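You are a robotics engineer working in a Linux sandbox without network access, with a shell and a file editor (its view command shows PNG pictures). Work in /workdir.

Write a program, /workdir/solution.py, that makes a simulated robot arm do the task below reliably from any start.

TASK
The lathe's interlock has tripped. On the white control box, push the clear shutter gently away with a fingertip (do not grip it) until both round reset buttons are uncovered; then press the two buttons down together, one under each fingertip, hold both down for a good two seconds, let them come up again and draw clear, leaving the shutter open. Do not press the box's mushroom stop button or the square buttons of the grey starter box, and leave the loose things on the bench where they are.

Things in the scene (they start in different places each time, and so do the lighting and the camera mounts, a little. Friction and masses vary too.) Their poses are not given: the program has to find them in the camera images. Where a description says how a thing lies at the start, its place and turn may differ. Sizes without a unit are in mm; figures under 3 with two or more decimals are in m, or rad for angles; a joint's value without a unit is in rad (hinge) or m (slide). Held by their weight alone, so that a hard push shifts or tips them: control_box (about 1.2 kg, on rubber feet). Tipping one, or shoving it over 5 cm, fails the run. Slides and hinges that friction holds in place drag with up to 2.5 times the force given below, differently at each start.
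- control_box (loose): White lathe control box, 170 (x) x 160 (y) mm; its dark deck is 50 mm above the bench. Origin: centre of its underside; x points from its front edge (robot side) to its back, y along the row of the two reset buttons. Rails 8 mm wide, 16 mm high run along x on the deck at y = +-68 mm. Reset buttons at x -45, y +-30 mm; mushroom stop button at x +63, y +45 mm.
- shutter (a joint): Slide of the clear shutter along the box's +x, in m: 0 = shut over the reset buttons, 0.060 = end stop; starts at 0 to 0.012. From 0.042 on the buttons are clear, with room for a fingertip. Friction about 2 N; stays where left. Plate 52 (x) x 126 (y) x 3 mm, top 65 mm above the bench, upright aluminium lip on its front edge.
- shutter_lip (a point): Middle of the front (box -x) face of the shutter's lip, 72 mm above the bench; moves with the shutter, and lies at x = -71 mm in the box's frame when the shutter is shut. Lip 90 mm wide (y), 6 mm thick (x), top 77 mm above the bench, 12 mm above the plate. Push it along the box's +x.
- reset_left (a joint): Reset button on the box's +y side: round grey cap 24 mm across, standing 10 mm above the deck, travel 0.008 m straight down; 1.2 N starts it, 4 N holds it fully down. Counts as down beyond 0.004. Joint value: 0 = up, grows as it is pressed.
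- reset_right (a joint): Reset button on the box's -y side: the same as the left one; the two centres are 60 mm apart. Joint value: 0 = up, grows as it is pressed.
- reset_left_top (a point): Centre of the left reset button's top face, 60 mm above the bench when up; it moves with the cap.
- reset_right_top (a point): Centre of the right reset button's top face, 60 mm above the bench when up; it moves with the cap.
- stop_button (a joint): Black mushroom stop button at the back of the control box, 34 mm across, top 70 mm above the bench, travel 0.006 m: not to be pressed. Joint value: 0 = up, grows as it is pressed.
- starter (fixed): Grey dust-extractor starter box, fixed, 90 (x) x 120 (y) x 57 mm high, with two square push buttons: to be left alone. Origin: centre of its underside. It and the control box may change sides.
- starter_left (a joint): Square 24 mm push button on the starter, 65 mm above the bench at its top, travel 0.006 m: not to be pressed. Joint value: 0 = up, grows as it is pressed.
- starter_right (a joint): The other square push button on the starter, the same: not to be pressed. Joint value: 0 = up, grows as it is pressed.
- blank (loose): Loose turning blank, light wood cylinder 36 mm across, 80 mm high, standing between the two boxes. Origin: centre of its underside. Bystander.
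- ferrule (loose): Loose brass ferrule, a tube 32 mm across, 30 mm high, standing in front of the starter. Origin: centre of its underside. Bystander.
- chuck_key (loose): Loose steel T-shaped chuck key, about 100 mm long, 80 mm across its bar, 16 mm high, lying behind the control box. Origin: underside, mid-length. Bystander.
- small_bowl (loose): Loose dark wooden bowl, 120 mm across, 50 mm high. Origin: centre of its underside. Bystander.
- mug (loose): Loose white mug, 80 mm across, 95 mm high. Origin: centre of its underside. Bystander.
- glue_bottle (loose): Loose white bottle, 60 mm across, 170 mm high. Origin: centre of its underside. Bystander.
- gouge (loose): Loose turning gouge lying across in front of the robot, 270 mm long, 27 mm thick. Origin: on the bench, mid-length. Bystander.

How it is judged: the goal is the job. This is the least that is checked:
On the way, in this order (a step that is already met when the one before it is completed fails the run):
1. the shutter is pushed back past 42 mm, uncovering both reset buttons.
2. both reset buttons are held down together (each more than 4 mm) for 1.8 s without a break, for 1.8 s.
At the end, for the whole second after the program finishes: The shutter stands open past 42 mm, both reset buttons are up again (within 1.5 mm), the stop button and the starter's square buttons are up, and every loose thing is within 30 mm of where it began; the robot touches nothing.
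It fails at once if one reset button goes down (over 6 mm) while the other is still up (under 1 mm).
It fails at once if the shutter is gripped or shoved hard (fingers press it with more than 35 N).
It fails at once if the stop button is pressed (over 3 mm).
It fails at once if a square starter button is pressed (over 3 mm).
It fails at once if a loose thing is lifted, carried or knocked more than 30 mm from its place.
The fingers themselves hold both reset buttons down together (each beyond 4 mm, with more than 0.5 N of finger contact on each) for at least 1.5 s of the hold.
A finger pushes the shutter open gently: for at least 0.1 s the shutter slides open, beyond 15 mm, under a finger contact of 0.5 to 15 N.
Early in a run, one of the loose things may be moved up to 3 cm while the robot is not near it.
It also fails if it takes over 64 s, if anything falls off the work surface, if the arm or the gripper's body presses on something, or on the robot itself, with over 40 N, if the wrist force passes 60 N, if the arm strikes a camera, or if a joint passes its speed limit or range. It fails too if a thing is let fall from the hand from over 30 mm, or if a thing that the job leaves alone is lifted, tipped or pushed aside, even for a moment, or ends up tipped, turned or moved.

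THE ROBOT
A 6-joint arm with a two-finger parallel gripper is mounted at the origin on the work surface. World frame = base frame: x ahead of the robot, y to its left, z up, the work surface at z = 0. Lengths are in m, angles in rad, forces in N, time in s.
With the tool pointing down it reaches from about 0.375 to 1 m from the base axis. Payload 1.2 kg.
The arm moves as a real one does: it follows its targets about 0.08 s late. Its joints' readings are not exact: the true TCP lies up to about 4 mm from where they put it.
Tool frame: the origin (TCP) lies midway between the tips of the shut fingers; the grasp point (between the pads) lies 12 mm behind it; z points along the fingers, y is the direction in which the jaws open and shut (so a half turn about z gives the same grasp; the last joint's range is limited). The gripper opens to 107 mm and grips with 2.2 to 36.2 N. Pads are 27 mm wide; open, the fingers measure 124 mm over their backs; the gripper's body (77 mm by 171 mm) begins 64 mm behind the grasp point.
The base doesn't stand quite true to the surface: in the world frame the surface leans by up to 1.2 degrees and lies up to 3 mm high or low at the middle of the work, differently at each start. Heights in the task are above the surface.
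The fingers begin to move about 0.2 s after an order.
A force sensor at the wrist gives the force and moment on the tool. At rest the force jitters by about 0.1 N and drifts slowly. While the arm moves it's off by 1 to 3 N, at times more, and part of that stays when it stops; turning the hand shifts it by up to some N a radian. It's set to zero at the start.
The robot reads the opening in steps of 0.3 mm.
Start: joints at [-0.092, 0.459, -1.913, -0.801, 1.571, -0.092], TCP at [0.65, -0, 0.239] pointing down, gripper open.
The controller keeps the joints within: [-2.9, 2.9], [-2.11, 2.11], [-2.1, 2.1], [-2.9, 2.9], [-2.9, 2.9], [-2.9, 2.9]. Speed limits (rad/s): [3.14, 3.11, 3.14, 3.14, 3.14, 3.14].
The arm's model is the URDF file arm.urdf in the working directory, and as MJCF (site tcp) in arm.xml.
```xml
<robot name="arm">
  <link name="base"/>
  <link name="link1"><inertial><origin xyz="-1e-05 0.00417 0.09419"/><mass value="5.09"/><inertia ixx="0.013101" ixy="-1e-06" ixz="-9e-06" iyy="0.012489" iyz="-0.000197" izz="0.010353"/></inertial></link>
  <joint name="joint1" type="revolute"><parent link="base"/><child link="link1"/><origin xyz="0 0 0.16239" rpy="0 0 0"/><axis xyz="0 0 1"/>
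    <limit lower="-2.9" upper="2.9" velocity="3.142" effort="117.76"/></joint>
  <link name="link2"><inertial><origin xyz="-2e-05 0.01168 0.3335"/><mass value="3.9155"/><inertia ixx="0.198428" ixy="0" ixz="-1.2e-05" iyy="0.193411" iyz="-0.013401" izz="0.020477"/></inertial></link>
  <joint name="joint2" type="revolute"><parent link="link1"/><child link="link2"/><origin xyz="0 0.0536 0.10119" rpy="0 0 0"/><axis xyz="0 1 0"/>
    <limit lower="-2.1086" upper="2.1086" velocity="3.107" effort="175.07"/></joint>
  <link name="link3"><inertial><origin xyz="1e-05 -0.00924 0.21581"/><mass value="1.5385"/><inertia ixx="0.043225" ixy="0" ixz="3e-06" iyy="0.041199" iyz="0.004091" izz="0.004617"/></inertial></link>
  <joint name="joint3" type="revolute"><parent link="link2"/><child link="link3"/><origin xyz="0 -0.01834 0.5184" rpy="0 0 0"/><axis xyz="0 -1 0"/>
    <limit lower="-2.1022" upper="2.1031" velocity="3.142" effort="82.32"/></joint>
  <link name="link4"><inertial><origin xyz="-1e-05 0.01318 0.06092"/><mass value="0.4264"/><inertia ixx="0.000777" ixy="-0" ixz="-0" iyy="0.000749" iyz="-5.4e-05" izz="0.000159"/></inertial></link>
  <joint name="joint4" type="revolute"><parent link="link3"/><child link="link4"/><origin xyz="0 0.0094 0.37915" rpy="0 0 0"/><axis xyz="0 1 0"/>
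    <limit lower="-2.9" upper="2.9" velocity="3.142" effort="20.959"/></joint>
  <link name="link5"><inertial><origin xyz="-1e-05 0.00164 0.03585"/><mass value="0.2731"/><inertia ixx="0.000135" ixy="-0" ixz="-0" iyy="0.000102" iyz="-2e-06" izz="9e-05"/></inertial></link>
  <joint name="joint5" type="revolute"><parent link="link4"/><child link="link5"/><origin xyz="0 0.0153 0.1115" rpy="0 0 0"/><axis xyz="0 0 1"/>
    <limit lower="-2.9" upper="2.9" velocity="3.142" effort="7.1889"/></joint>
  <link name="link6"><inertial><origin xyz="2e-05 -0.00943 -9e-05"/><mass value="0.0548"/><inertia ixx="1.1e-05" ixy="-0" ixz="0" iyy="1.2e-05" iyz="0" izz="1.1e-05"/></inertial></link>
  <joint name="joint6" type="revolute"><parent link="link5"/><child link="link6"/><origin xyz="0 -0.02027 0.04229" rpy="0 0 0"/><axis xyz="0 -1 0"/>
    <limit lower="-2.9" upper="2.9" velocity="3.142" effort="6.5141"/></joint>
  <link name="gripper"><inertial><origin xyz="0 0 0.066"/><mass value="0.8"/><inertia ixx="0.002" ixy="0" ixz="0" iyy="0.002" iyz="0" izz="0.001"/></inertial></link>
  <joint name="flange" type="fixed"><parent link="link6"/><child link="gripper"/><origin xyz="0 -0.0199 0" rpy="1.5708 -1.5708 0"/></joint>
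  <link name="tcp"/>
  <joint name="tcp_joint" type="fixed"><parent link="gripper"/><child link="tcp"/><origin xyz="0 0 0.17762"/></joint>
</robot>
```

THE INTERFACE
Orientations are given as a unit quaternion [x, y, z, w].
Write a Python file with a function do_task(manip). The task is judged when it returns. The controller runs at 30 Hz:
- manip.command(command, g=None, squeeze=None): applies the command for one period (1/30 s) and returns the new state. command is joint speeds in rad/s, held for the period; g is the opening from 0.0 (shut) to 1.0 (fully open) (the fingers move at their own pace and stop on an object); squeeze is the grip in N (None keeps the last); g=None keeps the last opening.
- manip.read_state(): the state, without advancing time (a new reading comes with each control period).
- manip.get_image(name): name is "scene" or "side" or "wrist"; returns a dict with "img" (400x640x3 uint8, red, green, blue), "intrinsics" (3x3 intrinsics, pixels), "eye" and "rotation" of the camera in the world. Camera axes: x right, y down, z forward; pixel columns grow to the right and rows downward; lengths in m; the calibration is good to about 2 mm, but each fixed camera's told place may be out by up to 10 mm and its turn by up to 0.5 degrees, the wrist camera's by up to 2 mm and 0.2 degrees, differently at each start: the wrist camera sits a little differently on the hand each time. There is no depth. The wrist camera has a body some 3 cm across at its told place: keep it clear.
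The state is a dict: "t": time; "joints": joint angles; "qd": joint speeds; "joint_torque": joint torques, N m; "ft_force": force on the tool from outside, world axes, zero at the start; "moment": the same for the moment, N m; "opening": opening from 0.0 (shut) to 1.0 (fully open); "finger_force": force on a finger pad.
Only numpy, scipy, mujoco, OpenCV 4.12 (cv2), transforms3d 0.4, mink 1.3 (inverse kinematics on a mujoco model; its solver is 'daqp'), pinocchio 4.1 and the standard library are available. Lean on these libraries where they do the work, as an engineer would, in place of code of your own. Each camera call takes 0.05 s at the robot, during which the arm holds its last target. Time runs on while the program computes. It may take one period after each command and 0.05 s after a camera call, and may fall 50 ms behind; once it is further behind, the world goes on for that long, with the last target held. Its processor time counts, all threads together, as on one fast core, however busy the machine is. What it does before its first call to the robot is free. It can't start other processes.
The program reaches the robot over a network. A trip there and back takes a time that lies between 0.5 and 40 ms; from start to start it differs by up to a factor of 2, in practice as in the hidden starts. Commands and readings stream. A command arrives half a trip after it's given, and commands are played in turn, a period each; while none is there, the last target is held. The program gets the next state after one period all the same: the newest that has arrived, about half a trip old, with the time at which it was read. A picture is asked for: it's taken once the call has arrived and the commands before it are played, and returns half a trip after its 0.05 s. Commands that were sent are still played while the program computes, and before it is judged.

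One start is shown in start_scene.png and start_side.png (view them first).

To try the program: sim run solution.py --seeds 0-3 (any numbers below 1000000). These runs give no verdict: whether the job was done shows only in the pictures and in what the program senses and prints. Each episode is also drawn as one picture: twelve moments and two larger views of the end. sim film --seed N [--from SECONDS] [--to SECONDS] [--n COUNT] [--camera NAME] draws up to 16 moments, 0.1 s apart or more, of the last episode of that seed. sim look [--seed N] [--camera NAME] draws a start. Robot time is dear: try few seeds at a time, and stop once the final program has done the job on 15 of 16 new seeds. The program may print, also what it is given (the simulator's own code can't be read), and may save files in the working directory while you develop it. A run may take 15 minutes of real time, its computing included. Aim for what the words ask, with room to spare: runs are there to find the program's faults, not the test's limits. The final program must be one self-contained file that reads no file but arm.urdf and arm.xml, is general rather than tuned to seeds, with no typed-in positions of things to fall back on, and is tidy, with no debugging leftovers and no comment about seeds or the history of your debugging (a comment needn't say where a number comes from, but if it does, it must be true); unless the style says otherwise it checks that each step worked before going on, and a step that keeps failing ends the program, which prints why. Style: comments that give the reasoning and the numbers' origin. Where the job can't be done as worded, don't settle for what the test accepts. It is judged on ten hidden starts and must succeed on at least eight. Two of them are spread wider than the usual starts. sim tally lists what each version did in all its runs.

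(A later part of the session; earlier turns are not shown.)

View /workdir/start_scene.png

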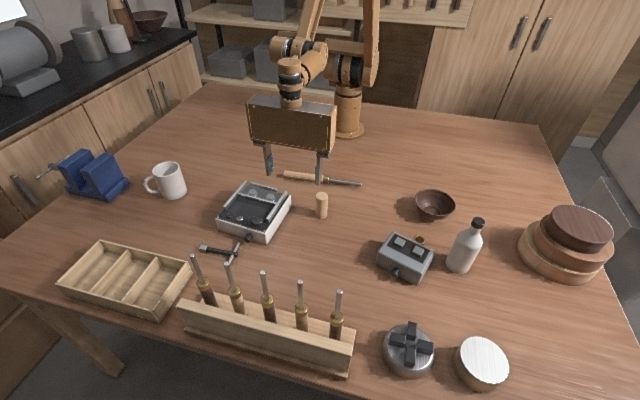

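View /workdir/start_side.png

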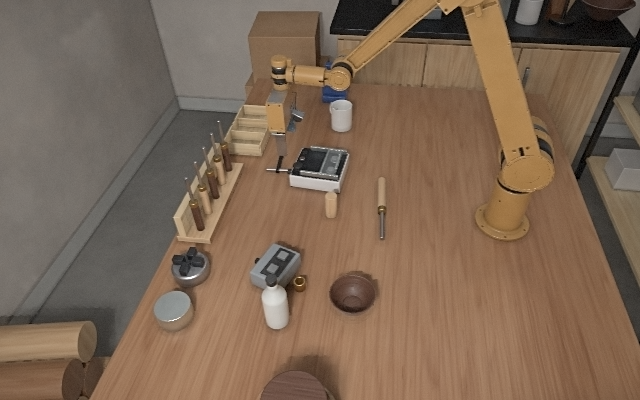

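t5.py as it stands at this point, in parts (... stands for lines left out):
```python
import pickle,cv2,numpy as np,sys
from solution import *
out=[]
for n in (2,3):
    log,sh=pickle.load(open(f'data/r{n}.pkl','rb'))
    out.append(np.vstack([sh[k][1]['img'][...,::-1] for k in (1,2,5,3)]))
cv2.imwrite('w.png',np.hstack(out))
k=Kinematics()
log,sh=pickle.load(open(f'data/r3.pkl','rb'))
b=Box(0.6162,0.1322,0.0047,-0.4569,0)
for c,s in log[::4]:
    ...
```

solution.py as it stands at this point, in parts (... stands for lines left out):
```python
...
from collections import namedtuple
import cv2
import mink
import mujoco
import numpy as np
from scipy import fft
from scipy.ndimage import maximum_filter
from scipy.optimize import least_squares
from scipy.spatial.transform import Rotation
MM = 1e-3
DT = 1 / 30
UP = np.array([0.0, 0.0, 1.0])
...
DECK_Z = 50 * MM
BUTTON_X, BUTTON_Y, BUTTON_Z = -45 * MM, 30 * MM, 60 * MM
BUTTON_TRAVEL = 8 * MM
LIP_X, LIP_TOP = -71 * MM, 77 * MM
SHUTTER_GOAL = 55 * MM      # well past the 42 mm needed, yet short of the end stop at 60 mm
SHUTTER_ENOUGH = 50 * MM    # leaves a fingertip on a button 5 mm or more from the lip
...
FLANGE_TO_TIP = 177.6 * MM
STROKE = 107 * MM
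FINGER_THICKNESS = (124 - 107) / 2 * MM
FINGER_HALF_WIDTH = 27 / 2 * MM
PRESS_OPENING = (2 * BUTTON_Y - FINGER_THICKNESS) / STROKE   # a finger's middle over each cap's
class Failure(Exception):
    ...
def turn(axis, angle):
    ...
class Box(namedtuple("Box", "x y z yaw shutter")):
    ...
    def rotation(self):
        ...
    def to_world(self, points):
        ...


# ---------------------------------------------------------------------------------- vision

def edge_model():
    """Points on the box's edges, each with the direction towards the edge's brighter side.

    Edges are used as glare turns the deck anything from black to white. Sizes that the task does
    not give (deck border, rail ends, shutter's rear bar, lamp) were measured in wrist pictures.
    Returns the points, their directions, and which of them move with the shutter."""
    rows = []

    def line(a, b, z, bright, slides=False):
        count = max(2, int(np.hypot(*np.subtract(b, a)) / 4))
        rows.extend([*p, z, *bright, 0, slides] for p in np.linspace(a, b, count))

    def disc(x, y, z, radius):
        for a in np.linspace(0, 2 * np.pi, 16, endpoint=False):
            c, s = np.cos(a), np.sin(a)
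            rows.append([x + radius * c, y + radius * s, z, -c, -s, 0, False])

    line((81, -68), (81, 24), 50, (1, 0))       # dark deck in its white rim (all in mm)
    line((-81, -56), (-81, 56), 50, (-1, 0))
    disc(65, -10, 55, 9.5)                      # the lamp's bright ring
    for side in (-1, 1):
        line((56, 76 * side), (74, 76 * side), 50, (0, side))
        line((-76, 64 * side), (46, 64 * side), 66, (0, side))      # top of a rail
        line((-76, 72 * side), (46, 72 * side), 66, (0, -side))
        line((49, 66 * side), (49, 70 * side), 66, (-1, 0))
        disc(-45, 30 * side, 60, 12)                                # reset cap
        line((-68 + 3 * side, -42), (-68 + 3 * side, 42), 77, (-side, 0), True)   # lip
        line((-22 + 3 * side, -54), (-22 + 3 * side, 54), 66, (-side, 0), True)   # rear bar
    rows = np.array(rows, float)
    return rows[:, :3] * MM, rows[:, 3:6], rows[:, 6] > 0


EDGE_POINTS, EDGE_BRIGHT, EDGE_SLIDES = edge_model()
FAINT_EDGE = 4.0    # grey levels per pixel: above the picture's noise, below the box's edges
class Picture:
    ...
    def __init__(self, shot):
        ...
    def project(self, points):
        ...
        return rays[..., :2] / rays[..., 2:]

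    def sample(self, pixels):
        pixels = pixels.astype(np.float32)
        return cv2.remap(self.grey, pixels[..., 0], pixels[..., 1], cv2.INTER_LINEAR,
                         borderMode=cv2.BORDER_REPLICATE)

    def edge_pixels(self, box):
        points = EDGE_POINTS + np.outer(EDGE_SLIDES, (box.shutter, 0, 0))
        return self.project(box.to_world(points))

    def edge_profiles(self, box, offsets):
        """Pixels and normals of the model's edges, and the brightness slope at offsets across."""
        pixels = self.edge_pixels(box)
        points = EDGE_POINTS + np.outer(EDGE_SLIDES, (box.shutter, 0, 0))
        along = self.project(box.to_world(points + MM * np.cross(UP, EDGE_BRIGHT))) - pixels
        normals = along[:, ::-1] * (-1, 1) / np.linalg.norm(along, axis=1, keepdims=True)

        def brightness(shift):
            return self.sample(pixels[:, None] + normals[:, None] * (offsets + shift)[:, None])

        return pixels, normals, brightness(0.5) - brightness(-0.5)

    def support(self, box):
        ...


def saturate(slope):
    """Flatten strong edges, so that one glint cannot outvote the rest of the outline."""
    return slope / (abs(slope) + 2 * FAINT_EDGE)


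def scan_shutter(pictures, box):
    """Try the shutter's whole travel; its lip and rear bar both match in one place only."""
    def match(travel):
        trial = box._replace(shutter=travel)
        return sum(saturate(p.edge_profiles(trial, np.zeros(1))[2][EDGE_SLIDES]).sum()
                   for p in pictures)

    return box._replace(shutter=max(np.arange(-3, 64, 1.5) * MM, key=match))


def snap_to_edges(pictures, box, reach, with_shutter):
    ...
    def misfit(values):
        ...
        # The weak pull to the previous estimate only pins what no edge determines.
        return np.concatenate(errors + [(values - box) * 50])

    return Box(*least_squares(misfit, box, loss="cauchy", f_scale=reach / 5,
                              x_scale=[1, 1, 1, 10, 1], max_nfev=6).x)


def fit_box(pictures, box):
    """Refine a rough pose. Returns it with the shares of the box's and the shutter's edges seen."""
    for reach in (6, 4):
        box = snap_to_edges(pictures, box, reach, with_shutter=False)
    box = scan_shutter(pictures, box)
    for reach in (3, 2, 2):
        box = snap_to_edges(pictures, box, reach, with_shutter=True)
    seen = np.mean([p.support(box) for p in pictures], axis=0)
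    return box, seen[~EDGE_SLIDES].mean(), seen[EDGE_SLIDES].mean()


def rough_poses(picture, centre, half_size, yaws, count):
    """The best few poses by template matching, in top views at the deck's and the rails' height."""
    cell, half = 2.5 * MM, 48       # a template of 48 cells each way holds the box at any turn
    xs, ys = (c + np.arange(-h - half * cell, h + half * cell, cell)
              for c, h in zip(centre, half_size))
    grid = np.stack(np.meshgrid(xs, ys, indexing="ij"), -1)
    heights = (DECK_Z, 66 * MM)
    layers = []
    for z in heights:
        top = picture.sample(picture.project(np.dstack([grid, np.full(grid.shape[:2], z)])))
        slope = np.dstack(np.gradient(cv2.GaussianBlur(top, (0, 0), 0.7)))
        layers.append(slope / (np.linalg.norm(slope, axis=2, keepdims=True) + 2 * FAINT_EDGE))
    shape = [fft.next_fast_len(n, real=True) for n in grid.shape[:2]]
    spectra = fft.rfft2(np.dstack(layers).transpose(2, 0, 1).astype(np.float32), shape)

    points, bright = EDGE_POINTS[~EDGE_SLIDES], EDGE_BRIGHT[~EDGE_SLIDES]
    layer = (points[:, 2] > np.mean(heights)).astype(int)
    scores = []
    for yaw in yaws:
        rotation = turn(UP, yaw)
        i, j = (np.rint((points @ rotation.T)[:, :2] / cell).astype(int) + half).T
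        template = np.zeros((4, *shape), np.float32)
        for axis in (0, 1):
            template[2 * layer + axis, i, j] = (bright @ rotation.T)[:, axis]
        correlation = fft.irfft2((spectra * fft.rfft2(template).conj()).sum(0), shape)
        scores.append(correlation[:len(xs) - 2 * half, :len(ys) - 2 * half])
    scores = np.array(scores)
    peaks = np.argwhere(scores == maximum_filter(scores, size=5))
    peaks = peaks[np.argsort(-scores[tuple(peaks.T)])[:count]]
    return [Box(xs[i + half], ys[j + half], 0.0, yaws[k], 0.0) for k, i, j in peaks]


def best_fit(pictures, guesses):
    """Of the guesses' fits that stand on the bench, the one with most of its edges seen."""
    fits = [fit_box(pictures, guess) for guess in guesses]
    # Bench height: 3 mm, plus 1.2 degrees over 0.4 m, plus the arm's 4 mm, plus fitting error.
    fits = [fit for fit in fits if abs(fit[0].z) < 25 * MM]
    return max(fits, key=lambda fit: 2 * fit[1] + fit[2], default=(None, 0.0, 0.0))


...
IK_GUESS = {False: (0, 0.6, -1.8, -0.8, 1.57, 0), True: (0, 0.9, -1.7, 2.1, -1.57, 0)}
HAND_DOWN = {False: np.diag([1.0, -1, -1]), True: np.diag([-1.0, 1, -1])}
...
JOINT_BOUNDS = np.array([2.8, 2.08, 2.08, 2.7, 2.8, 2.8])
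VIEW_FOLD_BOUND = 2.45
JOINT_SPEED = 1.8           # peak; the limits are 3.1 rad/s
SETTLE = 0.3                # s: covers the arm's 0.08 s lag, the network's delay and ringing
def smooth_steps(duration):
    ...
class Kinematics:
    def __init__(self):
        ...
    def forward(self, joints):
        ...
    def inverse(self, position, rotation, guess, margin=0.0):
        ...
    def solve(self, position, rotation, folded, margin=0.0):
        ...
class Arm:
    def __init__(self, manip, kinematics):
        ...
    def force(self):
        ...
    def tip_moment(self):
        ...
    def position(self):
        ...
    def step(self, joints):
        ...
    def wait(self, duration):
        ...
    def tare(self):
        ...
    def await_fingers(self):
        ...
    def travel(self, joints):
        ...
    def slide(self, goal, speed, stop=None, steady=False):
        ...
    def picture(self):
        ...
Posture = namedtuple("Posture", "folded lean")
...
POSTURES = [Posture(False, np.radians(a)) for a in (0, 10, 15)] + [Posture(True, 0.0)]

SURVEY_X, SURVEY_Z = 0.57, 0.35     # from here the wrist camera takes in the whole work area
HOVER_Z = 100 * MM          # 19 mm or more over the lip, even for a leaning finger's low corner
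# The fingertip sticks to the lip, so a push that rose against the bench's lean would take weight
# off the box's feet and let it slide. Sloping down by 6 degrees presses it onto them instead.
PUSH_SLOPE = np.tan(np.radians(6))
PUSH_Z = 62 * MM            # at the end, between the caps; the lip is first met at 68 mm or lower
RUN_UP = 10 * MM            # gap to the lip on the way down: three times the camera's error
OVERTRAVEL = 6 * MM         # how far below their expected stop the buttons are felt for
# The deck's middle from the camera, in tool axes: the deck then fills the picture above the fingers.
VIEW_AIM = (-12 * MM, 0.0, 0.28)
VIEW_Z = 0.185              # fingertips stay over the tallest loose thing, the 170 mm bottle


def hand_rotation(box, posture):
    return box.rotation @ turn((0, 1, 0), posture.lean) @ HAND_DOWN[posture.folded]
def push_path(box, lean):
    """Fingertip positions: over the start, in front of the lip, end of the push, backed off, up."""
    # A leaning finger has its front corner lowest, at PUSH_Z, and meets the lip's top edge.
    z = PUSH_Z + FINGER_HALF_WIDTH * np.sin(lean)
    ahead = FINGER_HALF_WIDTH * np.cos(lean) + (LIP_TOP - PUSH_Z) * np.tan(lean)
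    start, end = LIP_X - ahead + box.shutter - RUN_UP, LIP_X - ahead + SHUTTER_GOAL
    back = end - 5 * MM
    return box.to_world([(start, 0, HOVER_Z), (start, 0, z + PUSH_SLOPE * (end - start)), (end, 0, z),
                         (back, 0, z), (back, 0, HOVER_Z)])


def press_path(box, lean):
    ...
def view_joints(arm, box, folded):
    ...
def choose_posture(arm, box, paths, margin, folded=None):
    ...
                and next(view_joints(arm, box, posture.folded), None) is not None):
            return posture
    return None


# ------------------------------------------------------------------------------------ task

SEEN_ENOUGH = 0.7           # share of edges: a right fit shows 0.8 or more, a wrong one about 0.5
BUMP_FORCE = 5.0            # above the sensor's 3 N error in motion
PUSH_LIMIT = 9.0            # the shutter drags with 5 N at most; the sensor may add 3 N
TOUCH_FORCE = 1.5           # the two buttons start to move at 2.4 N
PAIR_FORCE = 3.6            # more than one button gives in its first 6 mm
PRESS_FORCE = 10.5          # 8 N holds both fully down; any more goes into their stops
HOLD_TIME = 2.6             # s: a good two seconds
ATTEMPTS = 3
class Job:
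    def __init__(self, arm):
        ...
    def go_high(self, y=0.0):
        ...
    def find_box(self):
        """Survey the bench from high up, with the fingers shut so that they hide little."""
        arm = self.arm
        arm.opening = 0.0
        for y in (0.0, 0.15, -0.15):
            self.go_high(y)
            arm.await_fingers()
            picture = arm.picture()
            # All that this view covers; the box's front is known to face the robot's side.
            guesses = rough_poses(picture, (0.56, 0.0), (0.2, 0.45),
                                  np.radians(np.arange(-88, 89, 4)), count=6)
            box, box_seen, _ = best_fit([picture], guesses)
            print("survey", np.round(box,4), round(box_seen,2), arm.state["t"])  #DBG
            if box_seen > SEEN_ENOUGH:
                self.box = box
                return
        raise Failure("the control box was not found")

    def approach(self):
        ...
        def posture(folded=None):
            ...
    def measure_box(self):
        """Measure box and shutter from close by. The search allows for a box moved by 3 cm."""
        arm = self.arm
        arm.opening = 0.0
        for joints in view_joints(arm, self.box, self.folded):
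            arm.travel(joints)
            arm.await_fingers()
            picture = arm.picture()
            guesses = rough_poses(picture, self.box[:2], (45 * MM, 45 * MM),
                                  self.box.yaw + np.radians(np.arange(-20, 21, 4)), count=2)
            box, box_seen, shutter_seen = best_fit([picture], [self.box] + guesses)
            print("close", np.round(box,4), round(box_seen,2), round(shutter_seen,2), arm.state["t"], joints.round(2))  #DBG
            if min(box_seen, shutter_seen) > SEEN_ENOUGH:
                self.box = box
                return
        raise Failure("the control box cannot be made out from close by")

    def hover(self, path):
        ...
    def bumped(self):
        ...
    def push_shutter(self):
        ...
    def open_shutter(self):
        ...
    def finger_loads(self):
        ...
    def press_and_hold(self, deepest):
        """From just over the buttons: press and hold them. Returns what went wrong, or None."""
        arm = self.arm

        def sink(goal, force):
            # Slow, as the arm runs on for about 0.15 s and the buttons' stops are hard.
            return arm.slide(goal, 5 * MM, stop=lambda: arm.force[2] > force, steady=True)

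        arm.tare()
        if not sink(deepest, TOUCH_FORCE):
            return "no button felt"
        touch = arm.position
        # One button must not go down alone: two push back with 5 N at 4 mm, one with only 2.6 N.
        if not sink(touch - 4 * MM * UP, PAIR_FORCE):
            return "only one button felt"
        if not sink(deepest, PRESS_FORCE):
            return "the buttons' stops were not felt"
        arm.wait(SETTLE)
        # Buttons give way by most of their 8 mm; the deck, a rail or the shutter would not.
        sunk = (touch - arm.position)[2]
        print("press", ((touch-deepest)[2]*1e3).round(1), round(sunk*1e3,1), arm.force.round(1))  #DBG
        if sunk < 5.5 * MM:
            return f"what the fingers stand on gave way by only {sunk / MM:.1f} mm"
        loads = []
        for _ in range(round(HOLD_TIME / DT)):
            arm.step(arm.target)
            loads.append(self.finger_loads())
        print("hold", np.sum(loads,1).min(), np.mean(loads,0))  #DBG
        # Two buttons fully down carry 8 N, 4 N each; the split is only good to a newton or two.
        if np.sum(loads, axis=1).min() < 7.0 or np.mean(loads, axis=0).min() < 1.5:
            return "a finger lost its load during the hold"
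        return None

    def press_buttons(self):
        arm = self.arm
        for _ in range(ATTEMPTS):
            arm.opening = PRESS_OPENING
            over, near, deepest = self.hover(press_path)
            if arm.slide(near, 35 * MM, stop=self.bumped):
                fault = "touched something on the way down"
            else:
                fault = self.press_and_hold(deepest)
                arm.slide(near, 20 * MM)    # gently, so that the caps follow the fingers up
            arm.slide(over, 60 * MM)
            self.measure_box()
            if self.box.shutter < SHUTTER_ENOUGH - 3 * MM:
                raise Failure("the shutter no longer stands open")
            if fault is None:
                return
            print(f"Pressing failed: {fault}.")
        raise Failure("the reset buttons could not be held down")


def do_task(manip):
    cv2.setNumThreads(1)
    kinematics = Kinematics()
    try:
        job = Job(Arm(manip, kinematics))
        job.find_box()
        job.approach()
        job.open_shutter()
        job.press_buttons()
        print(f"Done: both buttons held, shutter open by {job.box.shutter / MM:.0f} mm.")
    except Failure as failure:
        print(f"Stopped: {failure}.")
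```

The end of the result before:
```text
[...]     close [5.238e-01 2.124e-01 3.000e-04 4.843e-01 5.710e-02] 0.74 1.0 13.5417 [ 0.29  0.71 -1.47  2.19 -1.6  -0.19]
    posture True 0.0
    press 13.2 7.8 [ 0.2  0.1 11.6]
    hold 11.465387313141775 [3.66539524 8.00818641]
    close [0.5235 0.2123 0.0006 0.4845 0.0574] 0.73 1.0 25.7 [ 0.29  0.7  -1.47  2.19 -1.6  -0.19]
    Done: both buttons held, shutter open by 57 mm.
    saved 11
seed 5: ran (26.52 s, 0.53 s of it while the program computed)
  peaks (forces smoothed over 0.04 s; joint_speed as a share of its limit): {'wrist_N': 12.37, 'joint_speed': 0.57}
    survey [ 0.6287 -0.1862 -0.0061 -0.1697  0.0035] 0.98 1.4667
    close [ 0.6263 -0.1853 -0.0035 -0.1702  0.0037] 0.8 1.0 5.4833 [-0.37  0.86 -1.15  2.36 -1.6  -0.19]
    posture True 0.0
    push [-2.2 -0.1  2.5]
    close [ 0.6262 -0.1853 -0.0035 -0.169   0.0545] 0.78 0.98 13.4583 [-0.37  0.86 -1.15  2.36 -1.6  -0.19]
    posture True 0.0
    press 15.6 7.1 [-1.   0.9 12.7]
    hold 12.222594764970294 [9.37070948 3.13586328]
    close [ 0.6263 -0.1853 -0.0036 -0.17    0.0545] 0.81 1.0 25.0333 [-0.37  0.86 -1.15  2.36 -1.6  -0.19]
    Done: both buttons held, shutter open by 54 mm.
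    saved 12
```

```bash
cd /workdir; cat > t7.py <<'E'
import pickle,cv2,numpy as np,sys
from solution import *
out=[];SS=[]
for n in range(2,13):
    log,sh=pickle.load(open(f'data/r{n}.pkl','rb')); sh=[x[1] for x in sh if x[0]=='wrist']
    p=Picture(sh[1]); b,*_=best_fit([p],rough_poses(p,(.56,0),(.2,.45),np.radians(np.arange(-88,89,4)),6))
    for k in (2,3):
        p=Picture(sh[k]); G=[b]+rough_poses(p,b[:2],(.045,.045),b.yaw+np.radians(np.arange(-20,21,4)),4); F=[fit_box([p],g) for g in G]; b,q1,q2=best_fit([p],G)
        print(n,k,np.round(b,4),[(round(float(f[1]),2),round(float(np.hypot(f[0].x-b.x,f[0].y-b.y)*1e3))) for f in F])
        su=p.support(b); SS.append(su)
        if k==3 and n in (4,9,11,12,6,7):
            im=cv2.resize(sh[k]['img'][:250,195:465,::-1],None,fx=2.4,fy=2.4,interpolation=cv2.INTER_CUBIC)
            for u,s in zip(p.edge_pixels(b),su): cv2.circle(im,tuple(np.rint((u-[195,0]+.5)*2.4-.5).astype(int)),1,(0,255,0) if s else (0,0,255),-1)
            out.append(im)
cv2.imwrite('w.png',np.vstack([np.hstack(out[:3]),np.hstack(out[3:])]))
E
python t7.py
```

View /workdir/w.png

```text
2 2 [ 5.440e-01 -1.399e-01  4.000e-04  4.820e-01  8.200e-03] [(0.92, 0), (0.92, 0), (0.59, 25), (0.45, 41), (0.46, 28)]
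2 3 [ 5.439e-01 -1.400e-01  5.000e-04  4.819e-01  5.410e-02] [(0.94, 0), (0.94, 0), (0.52, 14), (0.51, 22), (0.52, 34)]
3 2 [ 0.6162  0.1322  0.0047 -0.4569  0.0067] [(0.85, 0), (0.85, 0), (0.63, 28), (0.5, 22), (0.43, 33)]
3 3 [ 0.6163  0.1322  0.0046 -0.4571  0.0557] [(0.87, 0), (0.88, 0), (0.48, 42), (0.57, 29), (0.53, 22)]
4 2 [ 0.5257  0.2346  0.0061 -0.0397  0.0034] [(0.89, 0), (0.88, 0), (0.59, 23), (0.54, 15), (0.5, 28)]
4 3 [ 0.537   0.2344  0.006  -0.0446  0.0437] [(0.57, 11), (0.91, 0), (0.58, 11), (0.45, 43), (0.55, 18)]
5 2 [ 0.5522  0.2387 -0.002  -0.7431  0.0019] [(0.93, 0), (0.93, 0), (0.63, 17), (0.53, 14), (0.49, 27)]
5 3 [ 0.5521  0.2386 -0.0019 -0.7435  0.0567] [(0.89, 0), (0.89, 0), (0.52, 33), (0.45, 44), (0.41, 44)]
6 2 [ 0.635  -0.2286  0.005   0.4317  0.0021] [(0.85, 0), (0.86, 0), (0.52, 14), (0.48, 24), (0.41, 43)]
6 3 [ 0.635  -0.2286  0.0049  0.4321  0.0538] [(0.95, 0), (0.94, 0), (0.53, 11), (0.52, 16), (0.39, 43)]
7 2 [ 4.674e-01 -8.050e-02  4.000e-04 -6.262e-01  1.000e-02] [(0.89, 0), (0.89, 0), (0.58, 31), (0.54, 15), (0.43, 31)]
7 3 [ 4.675e-01 -8.060e-02  3.000e-04 -6.275e-01  5.510e-02] [(0.88, 0), (0.89, 0), (0.51, 14), (0.5, 30), (0.44, 43)]
8 2 [ 0.5257  0.2346  0.0062 -0.04    0.0034] [(0.88, 0), (0.88, 0), (0.61, 23), (0.55, 15), (0.51, 28)]
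8 3 [ 0.5257  0.2346  0.0061 -0.0423  0.055 ] [(0.92, 0), (0.92, 0), (0.48, 20), (0.42, 44), (0.52, 29)]
9 2 [ 0.5369  0.2738  0.0044 -0.0069  0.0057] [(0.84, 0), (0.84, 0), (0.53, 25), (0.49, 18), (0.44, 31)]
9 3 [ 0.5369  0.2738  0.0043 -0.0069  0.054 ] [(0.87, 0), (0.87, 0), (0.5, 18), (0.45, 31), (0.4, 44)]
10 2 [ 5.600e-01 -2.601e-01  5.800e-03 -9.767e-01  9.000e-04] [(0.92, 0), (0.92, 0), (0.61, 20), (0.52, 13), (0.44, 45)]
10 3 [ 0.56   -0.26    0.0058 -0.9775  0.056 ] [(0.92, 0), (0.92, 0), (0.53, 13), (0.47, 42), (0.5, 31)]
11 2 [ 5.243e-01  2.126e-01 -5.000e-04  4.856e-01  2.400e-03] [(0.82, 0), (0.82, 0), (0.5, 23), (0.45, 16), (0.34, 33)]
11 3 [5.238e-01 2.124e-01 3.000e-04 4.843e-01 5.710e-02] [(0.73, 0), (0.74, 0), (0.45, 15), (0.42, 31), (0.39, 42)]
12 2 [ 0.6263 -0.1853 -0.0035 -0.1702  0.0037] [(0.79, 0), (0.8, 0), (0.47, 24), (0.51, 10), (0.35, 48)]
12 3 [ 0.6262 -0.1853 -0.0035 -0.169   0.0545] [(0.78, 0), (0.78, 0), (0.46, 16), (0.47, 28), (0.39, 46)]
```

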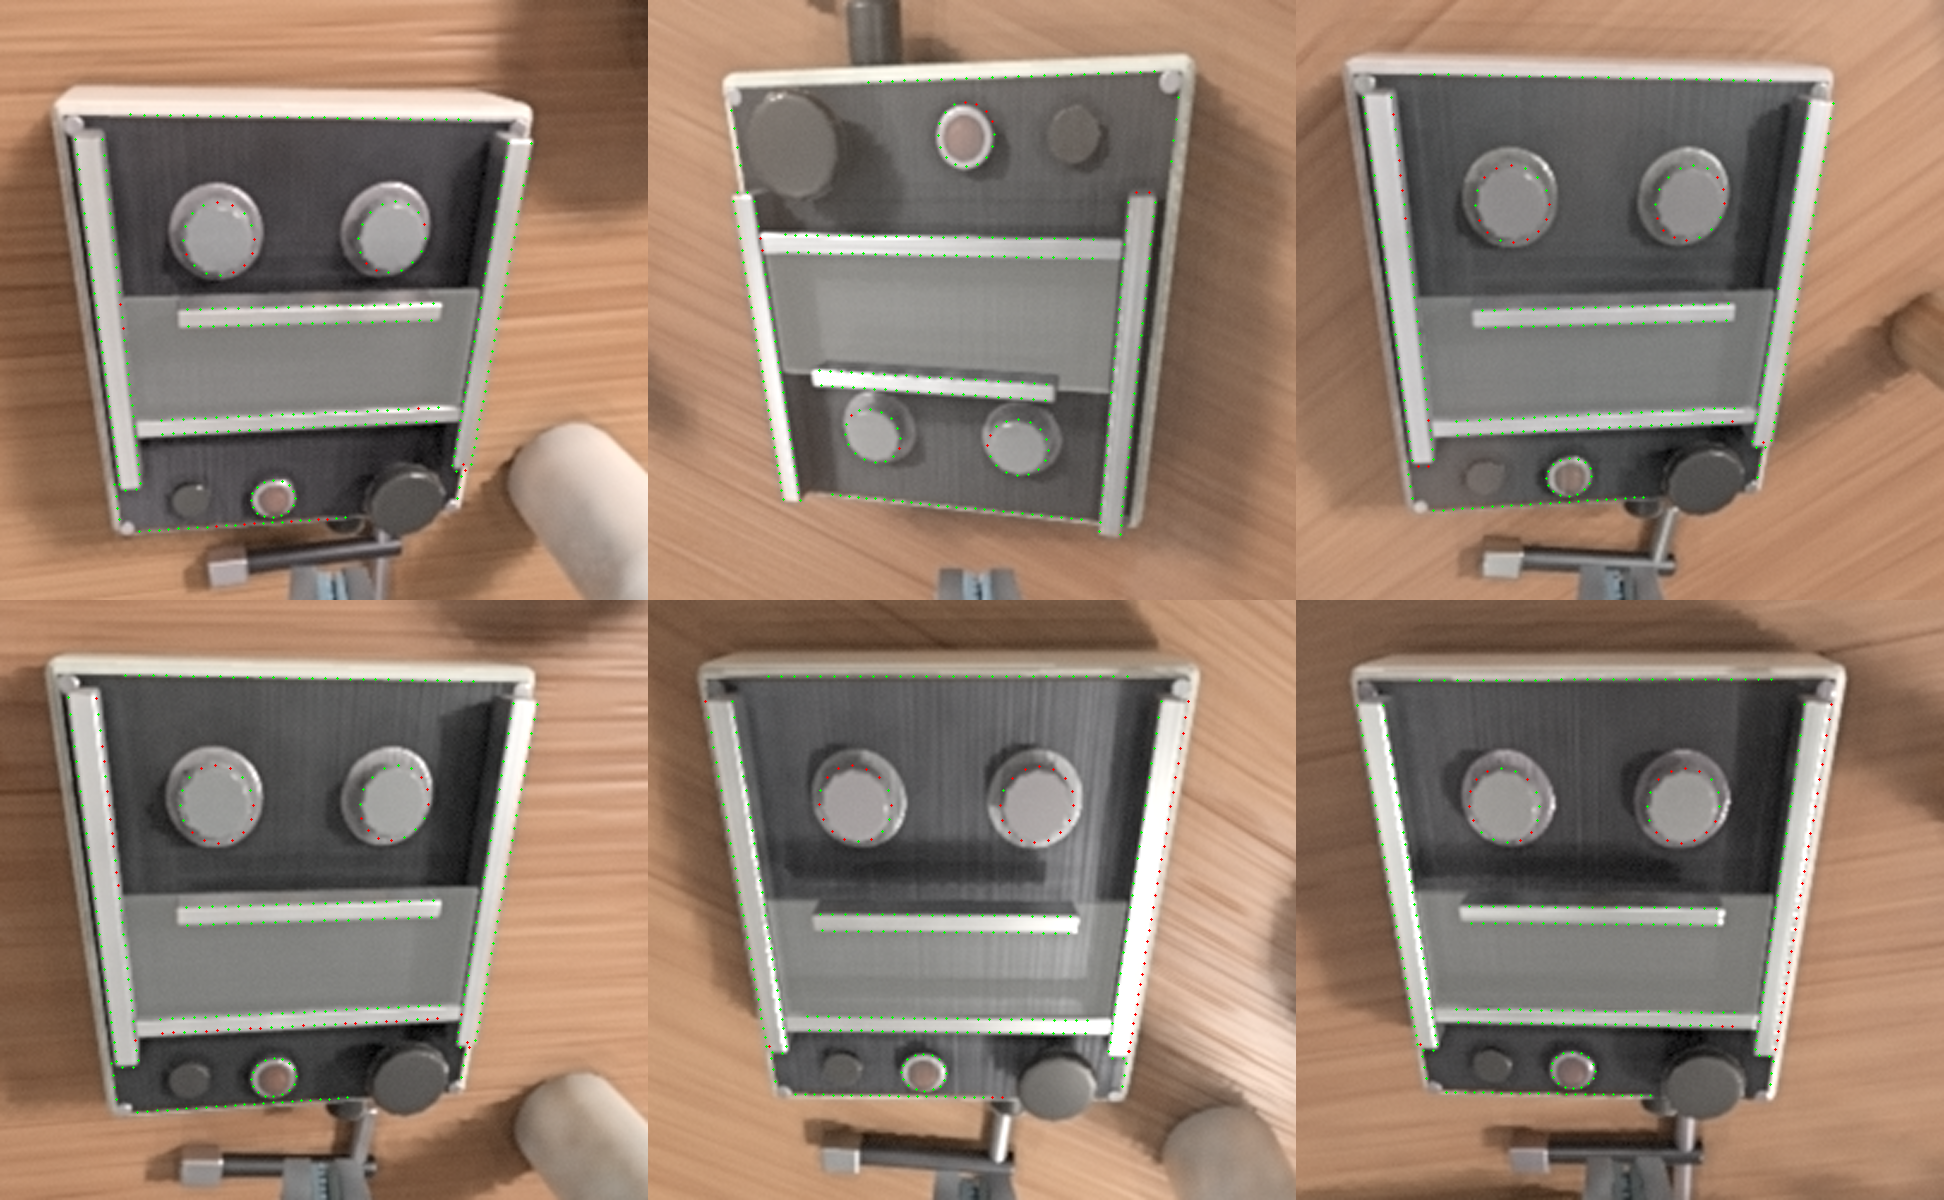

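```bash
cd /workdir; python - <<'E'
import re
s=open('solution.py').read()
s=''.join(l for l in s.splitlines(True) if '#DBG' not in l)
def rep(a,b):
    global s
    assert s.count(a)==1,a
    s=s.replace(a,b)
rep("disc(-45, 30 * side, 60, 12)                                # reset cap","disc(-45, 30 * side, 60, 11)                                # cap, inside its bevel")
rep("""Sizes that the task does
    not give (deck border, rail ends, shutter's rear bar, lamp) were measured in wrist pictures.
""","""What the task does not
    give (deck border, rail ends, bevel, shutter's rear bar, lamp) was measured in wrist pictures.
""")
a=s.index("    def edge_pixels"); b=s.index("        normals = along")
s=s[:a]+'''    def edge_pixels(self, box, shift=0.0):
        return self.project(box.to_world(
            EDGE_POINTS + np.outer(EDGE_SLIDES, (box.shutter, 0, 0)) + shift))

    def edge_profiles(self, box, offsets):
        """Pixels and normals of the model's edges, and the brightness slope at offsets across."""
        pixels = self.edge_pixels(box)
        along = self.edge_pixels(box, shift=MM * np.cross(UP, EDGE_BRIGHT)) - pixels
'''+s[b:]
a=s.index("def scan_shutter"); b=s.index("def rough_poses")
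s=s[:a]+'''def scan_shutter(picture, box):
    """Try the shutter's whole travel; its lip and rear bar both match in one place only."""
    def match(travel):
        slopes = picture.edge_profiles(box._replace(shutter=travel), np.zeros(1))[2]
        return saturate(slopes[EDGE_SLIDES]).sum()

    return box._replace(shutter=max(np.arange(-3, 64, 1.5) * MM, key=match))


def snap_to_edges(picture, box, reach, with_shutter):
    """One robust least-squares fit to the edges found within reach pixels of the model's."""
    offsets = np.arange(-reach, reach + 0.1, 0.25)
    pixels, normals, slopes = picture.edge_profiles(box, offsets)
    best = (slopes * np.exp(-(offsets / reach) ** 2 / 2)).argmax(1)
    slope = slopes[np.arange(len(best)), best]
    seen = pixels + normals * offsets[best, None]
    weights = saturate(slope) * ((slope > FAINT_EDGE) & (with_shutter | ~EDGE_SLIDES))

    def misfit(values):
        errors = ((picture.edge_pixels(Box(*values)) - seen) * normals).sum(1)
        # The weak pull to the previous estimate only pins what no edge determines.
        return np.concatenate([weights * errors, (values - box) * 50])

    return Box(*least_squares(misfit, box, loss="cauchy", f_scale=reach / 5,
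                              x_scale=[1, 1, 1, 10, 1], max_nfev=6).x)


def fit_box(picture, box):
    """Refine a rough pose. Returns it with the shares of the box's and the shutter's edges seen."""
    for reach in (6, 4):
        box = snap_to_edges(picture, box, reach, with_shutter=False)
    box = scan_shutter(picture, box)
    for reach in (3, 2, 2):
        box = snap_to_edges(picture, box, reach, with_shutter=True)
    seen = picture.support(box)
    return box, seen[~EDGE_SLIDES].mean(), seen[EDGE_SLIDES].mean()


'''+s[b:]
s=s.replace("best_fit(pictures,","best_fit(picture,").replace("fit_box(pictures,","fit_box(picture,").replace("best_fit([picture],","best_fit(picture,")
rep("# share of edges: a right fit shows 0.8 or more, a wrong one about 0.5","# share of edges: right fits typically show 0.9, wrong ones 0.5")
rep("""            return "a finger lost its load during the hold"
""","""            return "a finger lost its load during the hold"
        # Caps that follow the fingers up still push back with 4.5 N at 3 mm; one alone, with 2.3 N.
        arm.slide(touch - 3 * MM * UP, 15 * MM)
        arm.wait(SETTLE)
        if arm.force[2] < 3.0:
            return "the buttons do not come up"
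        left, right = np.mean(loads, axis=0)
        print(f"Held {sunk / MM:.1f} mm below first touch, with {left:.1f} N and {right:.1f} N.")
""")
rep("    # gently, so that the caps follow the fingers up","")
rep("""        job.open_shutter()
""","""        first_place = np.array(job.box[:2])
        job.open_shutter()
""")
rep("""        print(f"Done: both buttons held, shutter open by {job.box.shutter / MM:.0f} mm.")
""","""        print(f"Done: shutter open by {job.box.shutter / MM:.0f} mm, "
              f"box shifted by {np.linalg.norm(job.box[:2] - first_place) / MM:.1f} mm.")
""")
rep("""    return box.to_world([(start, 0, HOVER_Z), (start, 0, z + PUSH_SLOPE * (end - start)), (end, 0, z),
""","""    start_z = z + PUSH_SLOPE * (end - start)
    return box.to_world([(start, 0, HOVER_Z), (start, 0, start_z), (end, 0, z),
""")
rep("# The deck's middle from the camera, in tool axes: the deck then fills the picture above the fingers.","# The deck's middle from the camera, in tool axes: the deck fills the picture above the fingers.")
rep("""        ahead = FINGER""","""        ahead = FINGER""") if False else None
rep("has its front corner lowest, at PUSH_Z, and","has its front corner lowest (at PUSH_Z) and")
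rep("the lip is first met at 68 mm or lower","the lip is first met below 69 mm")
rep("            if self.box.shutter < SHUTTER_ENOUGH - 3 * MM:","            if self.box.shutter < SHUTTER_ENOUGH - 3 * MM:      # allowing for measuring error")
open('solution.py','w').write(s)
E
sed -i 's/best_fit(\[p\]/best_fit(p/g; s/fit_box(\[p\]/fit_box(p/g' t7.py; python t7.py | awk '{print}' | sed 's/.*\] \[/[/' ; awk 'length>100' solution.py; sed -n '195,$p' solution.py
```

```text
[(0.94, 0), (0.94, 0), (0.51, 15), (0.61, 25), (0.53, 22)]
[(0.95, 0), (0.95, 0), (0.52, 34), (0.52, 22), (0.57, 4)]
[(0.86, 0), (0.86, 0), (0.65, 28), (0.47, 21), (0.44, 33)]
[(0.9, 0), (0.9, 0), (0.48, 41), (0.55, 29), (0.51, 22)]
[(0.89, 0), (0.89, 0), (0.58, 23), (0.52, 19), (0.36, 47)]
[(0.57, 11), (0.9, 0), (0.58, 11), (0.45, 43), (0.55, 19)]
[(0.94, 0), (0.94, 0), (0.62, 17), (0.53, 15), (0.4, 44)]
[(0.92, 0), (0.92, 0), (0.52, 33), (0.47, 44), (0.45, 29)]
[(0.85, 0), (0.85, 0), (0.54, 12), (0.48, 25), (0.56, 11)]
[(0.95, 0), (0.95, 0), (0.53, 12), (0.52, 17), (0.42, 36)]
[(0.9, 0), (0.89, 0), (0.58, 31), (0.55, 15), (0.42, 32)]
[(0.91, 0), (0.91, 0), (0.51, 14), (0.5, 31), (0.44, 43)]
[(0.9, 0), (0.89, 0), (0.59, 23), (0.52, 19), (0.35, 47)]
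[(0.9, 0), (0.89, 0), (0.49, 20), (0.42, 44), (0.5, 29)]
[(0.86, 0), (0.87, 0), (0.52, 25), (0.49, 18), (0.45, 31)]
[(0.87, 0), (0.88, 0), (0.49, 18), (0.45, 30), (0.42, 44)]
[(0.93, 0), (0.92, 0), (0.61, 20), (0.54, 13), (0.45, 47)]
[(0.93, 0), (0.93, 0), (0.53, 14), (0.47, 42), (0.51, 31)]
[(0.87, 0), (0.87, 0), (0.5, 23), (0.44, 17), (0.33, 43)]
[(0.79, 0), (0.79, 0), (0.44, 15), (0.4, 32), (0.39, 42)]
[(0.83, 0), (0.82, 0), (0.49, 24), (0.52, 10), (0.35, 34)]
[(0.81, 0), (0.81, 0), (0.6, 4), (0.46, 28), (0.38, 46)]
    spectra = fft.rfft2(np.dstack(layers).transpose(2, 0, 1).astype(np.float32), shape)

    points, bright = EDGE_POINTS[~EDGE_SLIDES], EDGE_BRIGHT[~EDGE_SLIDES]
    layer = (points[:, 2] > np.mean(heights)).astype(int)
    scores = []
    for yaw in yaws:
        rotation = turn(UP, yaw)
        i, j = (np.rint((points @ rotation.T)[:, :2] / cell).astype(int) + half).T
        template = np.zeros((4, *shape), np.float32)
        for axis in (0, 1):
            template[2 * layer + axis, i, j] = (bright @ rotation.T)[:, axis]
        correlation = fft.irfft2((spectra * fft.rfft2(template).conj()).sum(0), shape)
        scores.append(correlation[:len(xs) - 2 * half, :len(ys) - 2 * half])
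    scores = np.array(scores)
    peaks = np.argwhere(scores == maximum_filter(scores, size=5))
    peaks = peaks[np.argsort(-scores[tuple(peaks.T)])[:count]]
    return [Box(xs[i + half], ys[j + half], 0.0, yaws[k], 0.0) for k, i, j in peaks]


def best_fit(picture, guesses):
    """Of the guesses' fits that stand on the bench, the one with most of its edges seen."""
    fits = [fit_box(picture, guess) for guess in guesses]
    # Bench height: 3 mm, plus 1.2 degrees over 0.4 m, plus the arm's 4 mm, plus fitting error.
    fits = [fit for fit in fits if abs(fit[0].z) < 25 * MM]
    return max(fits, key=lambda fit: 2 * fit[1] + fit[2], default=(None, 0.0, 0.0))


# ------------------------------------------------------------------------------------- arm

# With the wrist link pointing outwards, as at the start, the elbow's limit keeps a vertical hand
# 0.62 m from the base at the buttons' height. Leaning the hand gains some cm. For a box nearer
# still, the wrist link is folded back under the forearm, which also turns the hand half round.
IK_GUESS = {False: (0, 0.6, -1.8, -0.8, 1.57, 0), True: (0, 0.9, -1.7, 2.1, -1.57, 0)}
HAND_DOWN = {False: np.diag([1.0, -1, -1]), True: np.diag([-1.0, 1, -1])}
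# Inside the controller's limits. The folded wrist was measured clear of the forearm up to 2.8 at
# joint 4, with the hand in the arm's plane; for views, which swing it sideways, more is kept.
JOINT_BOUNDS = np.array([2.8, 2.08, 2.08, 2.7, 2.8, 2.8])
VIEW_FOLD_BOUND = 2.45
JOINT_SPEED = 1.8           # peak; the limits are 3.1 rad/s
SETTLE = 0.3                # s: covers the arm's 0.08 s lag, the network's delay and ringing


def smooth_steps(duration):
    """Progress from 0 to 1 with least jerk, one value a period. Peak rate: 1.875 times the mean."""
    u = np.linspace(0, 1, int(np.ceil(duration / DT)) + 1)[1:]
    return u ** 3 * (10 - 15 * u + 6 * u ** 2)


class Kinematics:
    def __init__(self):
        self.config = mink.Configuration(mujoco.MjModel.from_xml_path("arm.xml"))
        self.task = mink.FrameTask("tcp", "site", position_cost=1.0, orientation_cost=0.3,
                                   lm_damping=0.1)

    def forward(self, joints):
        self.config.update(joints)
        pose = self.config.get_transform_frame_to_world("tcp", "site")
        return pose.translation(), pose.rotation().as_matrix()

    def inverse(self, position, rotation, guess, margin=0.0):
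        """The solution next to the guess, or None if none lies this margin inside JOINT_BOUNDS."""
        self.config.update(guess)
        self.task.set_target(mink.SE3.from_rotation_and_translation(
            mink.SO3.from_matrix(rotation), position))
        for _ in range(20):
            if np.linalg.norm(self.task.compute_error(self.config)) < 2e-5:
                joints = self.config.q
                return joints if np.all(abs(joints) <= JOINT_BOUNDS - margin) else None
            step = mink.solve_ik(self.config, [self.task], 1.0, "daqp", limits=[])
            self.config.integrate_inplace(step, 1.0)
        return None

    def solve(self, position, rotation, folded, margin=0.0):
        guess = np.array(IK_GUESS[folded], float)
        guess[0] = np.arctan2(position[1], position[0])
        return self.inverse(position, rotation, guess, margin)


class Arm:
    def __init__(self, manip, kinematics):
        self.manip, self.kin = manip, kinematics
        self.state = manip.read_state()
        self.target = np.array(self.state["joints"], float)
        self.opening = 1.0      # goes out with every command
        self.force_zero = np.zeros(3)
        self.moment_zero = np.zeros(3)
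        position, rotation = self.kin.forward(self.target)
        self.camera_offset = (manip.get_image("wrist")["eye"] - position) @ rotation

    @property
    def force(self):
        return self.state["ft_force"] - self.force_zero

    @property
    def tip_moment(self):
        """The moment about the fingertips; the sensor gives it about the flange."""
        lever = FLANGE_TO_TIP * self.kin.forward(self.state["joints"])[1][:, 2]
        return self.state["moment"] - self.moment_zero - np.cross(lever, self.force)

    @property
    def position(self):
        return self.kin.forward(self.state["joints"])[0]

    def step(self, joints):
        self.state = self.manip.command((joints - self.target) / DT, g=self.opening)
        self.target = joints

    def wait(self, duration):
        for _ in range(round(duration / DT)):
            self.step(self.target)

    def tare(self):
        """Moving and turning the hand shift the sensor by some N: zero it before each touch."""
        self.wait(SETTLE)
        readings = []
        for _ in range(5):
            self.step(self.target)
            readings.append((self.state["ft_force"], self.state["moment"]))
        self.force_zero, self.moment_zero = np.mean(readings, axis=0)

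    def await_fingers(self):
        for _ in range(round(3 / DT)):
            if abs(self.state["opening"] - self.opening) * STROKE < 1.5 * MM:
                return
            self.step(self.target)
        raise Failure("the fingers do not reach the opening asked for")

    def travel(self, joints):
        """A move through free space, straight in the joints, so it cannot leave their range."""
        start = self.target
        duration = max(1.875 * abs(joints - start).max() / JOINT_SPEED, 1.1)
        for u in smooth_steps(duration):
            self.step(start + u * (joints - start))

    def slide(self, goal, speed, stop=None, steady=False):
        """Move the fingertips in a line at this mean speed. Returns whether stop() cut it short."""
        start, rotation = self.kin.forward(self.target)
        duration = max(np.linalg.norm(goal - start) / speed, 0.3)
        steps = smooth_steps(duration)
        for u in np.linspace(0, 1, len(steps) + 1)[1:] if steady else steps:
            joints = self.kin.inverse(start + u * (goal - start), rotation, self.target)
            if joints is None:
                raise Failure("a straight move leaves the arm's reach")
            self.step(joints)
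            if stop is not None and stop():
                return True
        return False

    def picture(self):
        self.wait(SETTLE)
        return Picture(self.manip.get_image("wrist"))


# -------------------------------------------------------------------------------- planning

# lean: the hand's turn about the box's y, positive with its top towards the box's back. A turn
# about this axis keeps the two fingertips level with each other.
Posture = namedtuple("Posture", "folded lean")
# In order of preference: a slight lean is quicker than folding the wrist.
POSTURES = [Posture(False, np.radians(a)) for a in (0, 10, 15)] + [Posture(True, 0.0)]

SURVEY_X, SURVEY_Z = 0.57, 0.35     # from here the wrist camera takes in the whole work area
HOVER_Z = 100 * MM          # 19 mm or more over the lip, even for a leaning finger's low corner
# The fingertip sticks to the lip, so a push that rose against the bench's lean would take weight
# off the box's feet and let it slide. Sloping down by 6 degrees presses it onto them instead.
PUSH_SLOPE = np.tan(np.radians(6))
PUSH_Z = 62 * MM            # at the end, between the caps; the lip is first met below 69 mm
RUN_UP = 10 * MM            # gap to the lip on the way down: three times the camera's error
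OVERTRAVEL = 6 * MM         # how far below their expected stop the buttons are felt for
# The deck's middle from the camera, in tool axes: the deck fills the picture above the fingers.
VIEW_AIM = (-12 * MM, 0.0, 0.28)
VIEW_Z = 0.185              # fingertips stay over the tallest loose thing, the 170 mm bottle


def hand_rotation(box, posture):
    return box.rotation @ turn((0, 1, 0), posture.lean) @ HAND_DOWN[posture.folded]


def push_path(box, lean):
    """Fingertip positions: over the start, in front of the lip, end of the push, backed off, up."""
    # A leaning finger has its front corner lowest (at PUSH_Z) and meets the lip's top edge.
    z = PUSH_Z + FINGER_HALF_WIDTH * np.sin(lean)
    ahead = FINGER_HALF_WIDTH * np.cos(lean) + (LIP_TOP - PUSH_Z) * np.tan(lean)
    start, end = LIP_X - ahead + box.shutter - RUN_UP, LIP_X - ahead + SHUTTER_GOAL
    back = end - 5 * MM
    start_z = z + PUSH_SLOPE * (end - start)
    return box.to_world([(start, 0, HOVER_Z), (start, 0, start_z), (end, 0, z),
                         (back, 0, z), (back, 0, HOVER_Z)])


def press_path(box, lean):
    """Fingertip positions: over the buttons, just short of them, and the deepest allowed."""
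    # A leaning fingertip presses with its front corner, so that goes on the middle of the cap.
    x = BUTTON_X - (FINGER_HALF_WIDTH * np.cos(lean) if lean else 0.0)
    touch = BUTTON_Z + FINGER_HALF_WIDTH * np.sin(lean)
    return box.to_world([(x, 0, HOVER_Z), (x, 0, touch + 6 * MM),
                         (x, 0, touch - BUTTON_TRAVEL - OVERTRAVEL)])


def view_joints(arm, box, folded):
    """Reachable views of the deck from several sides, so that glare in one can be got round."""
    centre = box.to_world((0, 0, DECK_Z))
    bearing = np.arctan2(box.y, box.x)
    for lean, swing in ((20, 0), (28, 0), (25, 35), (25, -35), (35, 0), (10, 0)):
        axis = turn(UP, bearing + np.radians(swing))[:, 1]
        rotation = (turn(axis, np.radians(-lean if folded else lean))
                    @ box.rotation @ HAND_DOWN[folded])
        position = centre - rotation @ (arm.camera_offset + VIEW_AIM)
        position += rotation[:, 2] * max(0.0, VIEW_Z - position[2]) / rotation[2, 2]
        joints = arm.kin.solve(position, rotation, folded)
        if joints is not None and joints[3] < VIEW_FOLD_BOUND:
            yield joints


def choose_posture(arm, box, paths, margin, folded=None):
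    """The first posture (with the given wrist, if any) that reaches the paths and a view."""
    for posture in POSTURES:
        if folded not in (None, posture.folded):
            continue
        rotation = hand_rotation(box, posture)
        points = [point for path in paths for point in path(box, posture.lean)]
        if (all(arm.kin.solve(p, rotation, posture.folded, margin) is not None for p in points)
                and next(view_joints(arm, box, posture.folded), None) is not None):
            return posture
    return None


# ------------------------------------------------------------------------------------ task

SEEN_ENOUGH = 0.7           # share of edges: right fits typically show 0.9, wrong ones 0.5
BUMP_FORCE = 5.0            # above the sensor's 3 N error in motion
PUSH_LIMIT = 9.0            # the shutter drags with 5 N at most; the sensor may add 3 N
TOUCH_FORCE = 1.5           # the two buttons start to move at 2.4 N
PAIR_FORCE = 3.6            # more than one button gives in its first 6 mm
PRESS_FORCE = 10.5          # 8 N holds both fully down; any more goes into their stops
HOLD_TIME = 2.6             # s: a good two seconds
ATTEMPTS = 3


class Job:
    def __init__(self, arm):
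        self.arm = arm
        self.box = None
        self.folded = False

    def go_high(self, y=0.0):
        position = np.array([SURVEY_X, y, SURVEY_Z])
        self.arm.travel(self.arm.kin.solve(position, HAND_DOWN[False], folded=False))

    def find_box(self):
        """Survey the bench from high up, with the fingers shut so that they hide little."""
        arm = self.arm
        arm.opening = 0.0
        for y in (0.0, 0.15, -0.15):
            self.go_high(y)
            arm.await_fingers()
            picture = arm.picture()
            # All that this view covers; the box's front is known to face the robot's side.
            guesses = rough_poses(picture, (0.56, 0.0), (0.2, 0.45),
                                  np.radians(np.arange(-88, 89, 4)), count=6)
            box, box_seen, _ = best_fit(picture, guesses)
            if box_seen > SEEN_ENOUGH:
                self.box = box
                return
        raise Failure("the control box was not found")

    def approach(self):
        """Fold the wrist if the box's place calls for it, and take the first close look."""
        def posture(folded=None):
            # 0.03 rad of margin is about 10 mm of reach: later looks cannot upset the choice.
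            return choose_posture(self.arm, self.box, (push_path, press_path), 0.03, folded)

        for _ in range(2):
            chosen = posture()
            if chosen is None:
                break
            self.folded = chosen.folded
            self.measure_box()
            if posture(self.folded) is not None:
                return
            self.go_high()      # the box is not where it seemed; change the wrist well above it
        raise Failure("the control box is out of reach")

    def measure_box(self):
        """Measure box and shutter from close by. The search allows for a box moved by 3 cm."""
        arm = self.arm
        arm.opening = 0.0
        for joints in view_joints(arm, self.box, self.folded):
            arm.travel(joints)
            arm.await_fingers()
            picture = arm.picture()
            guesses = rough_poses(picture, self.box[:2], (45 * MM, 45 * MM),
                                  self.box.yaw + np.radians(np.arange(-20, 21, 4)), count=2)
            box, box_seen, shutter_seen = best_fit(picture, [self.box] + guesses)
            if min(box_seen, shutter_seen) > SEEN_ENOUGH:
                self.box = box
                return
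        raise Failure("the control box cannot be made out from close by")

    def hover(self, path):
        """Go to the start of a path with the hand as upright as reach allows; return the path."""
        arm = self.arm
        # A straight line bends the elbow up to 0.01 rad more than its two ends do.
        posture = choose_posture(arm, self.box, [path], 0.01, self.folded)
        if posture is None:
            raise Failure("the control box is out of reach")
        points = path(self.box, posture.lean)
        arm.travel(arm.kin.solve(points[0], hand_rotation(self.box, posture), self.folded))
        arm.await_fingers()
        arm.tare()
        return points

    def bumped(self):
        return np.linalg.norm(self.arm.force) > BUMP_FORCE

    def push_shutter(self):
        arm = self.arm
        over, start, end, back, up = self.hover(push_path)
        if arm.slide(start, 40 * MM, stop=self.bumped):
            print("Touched something on the way down to the lip.")
            arm.slide(over, 60 * MM)
            return
        arm.tare()
        forward = self.box.rotation[:, 0]
        if arm.slide(end, 22 * MM, stop=lambda: -arm.force @ forward > PUSH_LIMIT):
            print("The shutter resists; backing off to look.")
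            shortfall = end - arm.position
            back, up = back - shortfall, up - shortfall
        arm.slide(back, 20 * MM)
        arm.slide(up, 70 * MM)

    def open_shutter(self):
        for _ in range(ATTEMPTS):
            self.push_shutter()
            self.measure_box()
            if self.box.shutter >= SHUTTER_ENOUGH:
                return
        raise Failure(f"the shutter opens only {self.box.shutter / MM:.0f} mm")

    def finger_loads(self):
        """The upward force on the left and the right fingertip, from their sum and moment."""
        half_difference = self.arm.tip_moment @ self.box.rotation[:, 0] / (2 * BUTTON_Y)
        return self.arm.force[2] / 2 + np.array([half_difference, -half_difference])

    def press_and_hold(self, deepest):
        """From just over the buttons: press and hold them. Returns what went wrong, or None."""
        arm = self.arm

        def sink(goal, force):
            # Slow, as the arm runs on for about 0.15 s and the buttons' stops are hard.
            return arm.slide(goal, 5 * MM, stop=lambda: arm.force[2] > force, steady=True)

        arm.tare()
        if not sink(deepest, TOUCH_FORCE):
            return "no button felt"
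        touch = arm.position
        # One button must not go down alone: two push back with 5 N at 4 mm, one with only 2.6 N.
        if not sink(touch - 4 * MM * UP, PAIR_FORCE):
            return "only one button felt"
        if not sink(deepest, PRESS_FORCE):
            return "the buttons' stops were not felt"
        arm.wait(SETTLE)
        # Buttons give way by most of their 8 mm; the deck, a rail or the shutter would not.
        sunk = (touch - arm.position)[2]
        if sunk < 5.5 * MM:
            return f"what the fingers stand on gave way by only {sunk / MM:.1f} mm"
        loads = []
        for _ in range(round(HOLD_TIME / DT)):
            arm.step(arm.target)
            loads.append(self.finger_loads())
        # Two buttons fully down carry 8 N, 4 N each; the split is only good to a newton or two.
        if np.sum(loads, axis=1).min() < 7.0 or np.mean(loads, axis=0).min() < 1.5:
            return "a finger lost its load during the hold"
        # Caps that follow the fingers up still push back with 4.5 N at 3 mm; one alone, with 2.3 N.
        arm.slide(touch - 3 * MM * UP, 15 * MM)
        arm.wait(SETTLE)
        if arm.force[2] < 3.0:
            return "the buttons do not come up"
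        left, right = np.mean(loads, axis=0)
        print(f"Held {sunk / MM:.1f} mm below first touch, with {left:.1f} N and {right:.1f} N.")
        return None

    def press_buttons(self):
        arm = self.arm
        for _ in range(ATTEMPTS):
            arm.opening = PRESS_OPENING
            over, near, deepest = self.hover(press_path)
            if arm.slide(near, 35 * MM, stop=self.bumped):
                fault = "touched something on the way down"
            else:
                fault = self.press_and_hold(deepest)
                arm.slide(near, 20 * MM)
            arm.slide(over, 60 * MM)
            self.measure_box()
            if self.box.shutter < SHUTTER_ENOUGH - 3 * MM:      # allowing for measuring error
                raise Failure("the shutter no longer stands open")
            if fault is None:
                return
            print(f"Pressing failed: {fault}.")
        raise Failure("the reset buttons could not be held down")


def do_task(manip):
    cv2.setNumThreads(1)
    kinematics = Kinematics()
    try:
        job = Job(Arm(manip, kinematics))
        job.find_box()
        job.approach()
        first_place = np.array(job.box[:2])
        job.open_shutter()
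        job.press_buttons()
        print(f"Done: shutter open by {job.box.shutter / MM:.0f} mm, "
              f"box shifted by {np.linalg.norm(job.box[:2] - first_place) / MM:.1f} mm.")
    except Failure as failure:
        print(f"Stopped: {failure}.")
```

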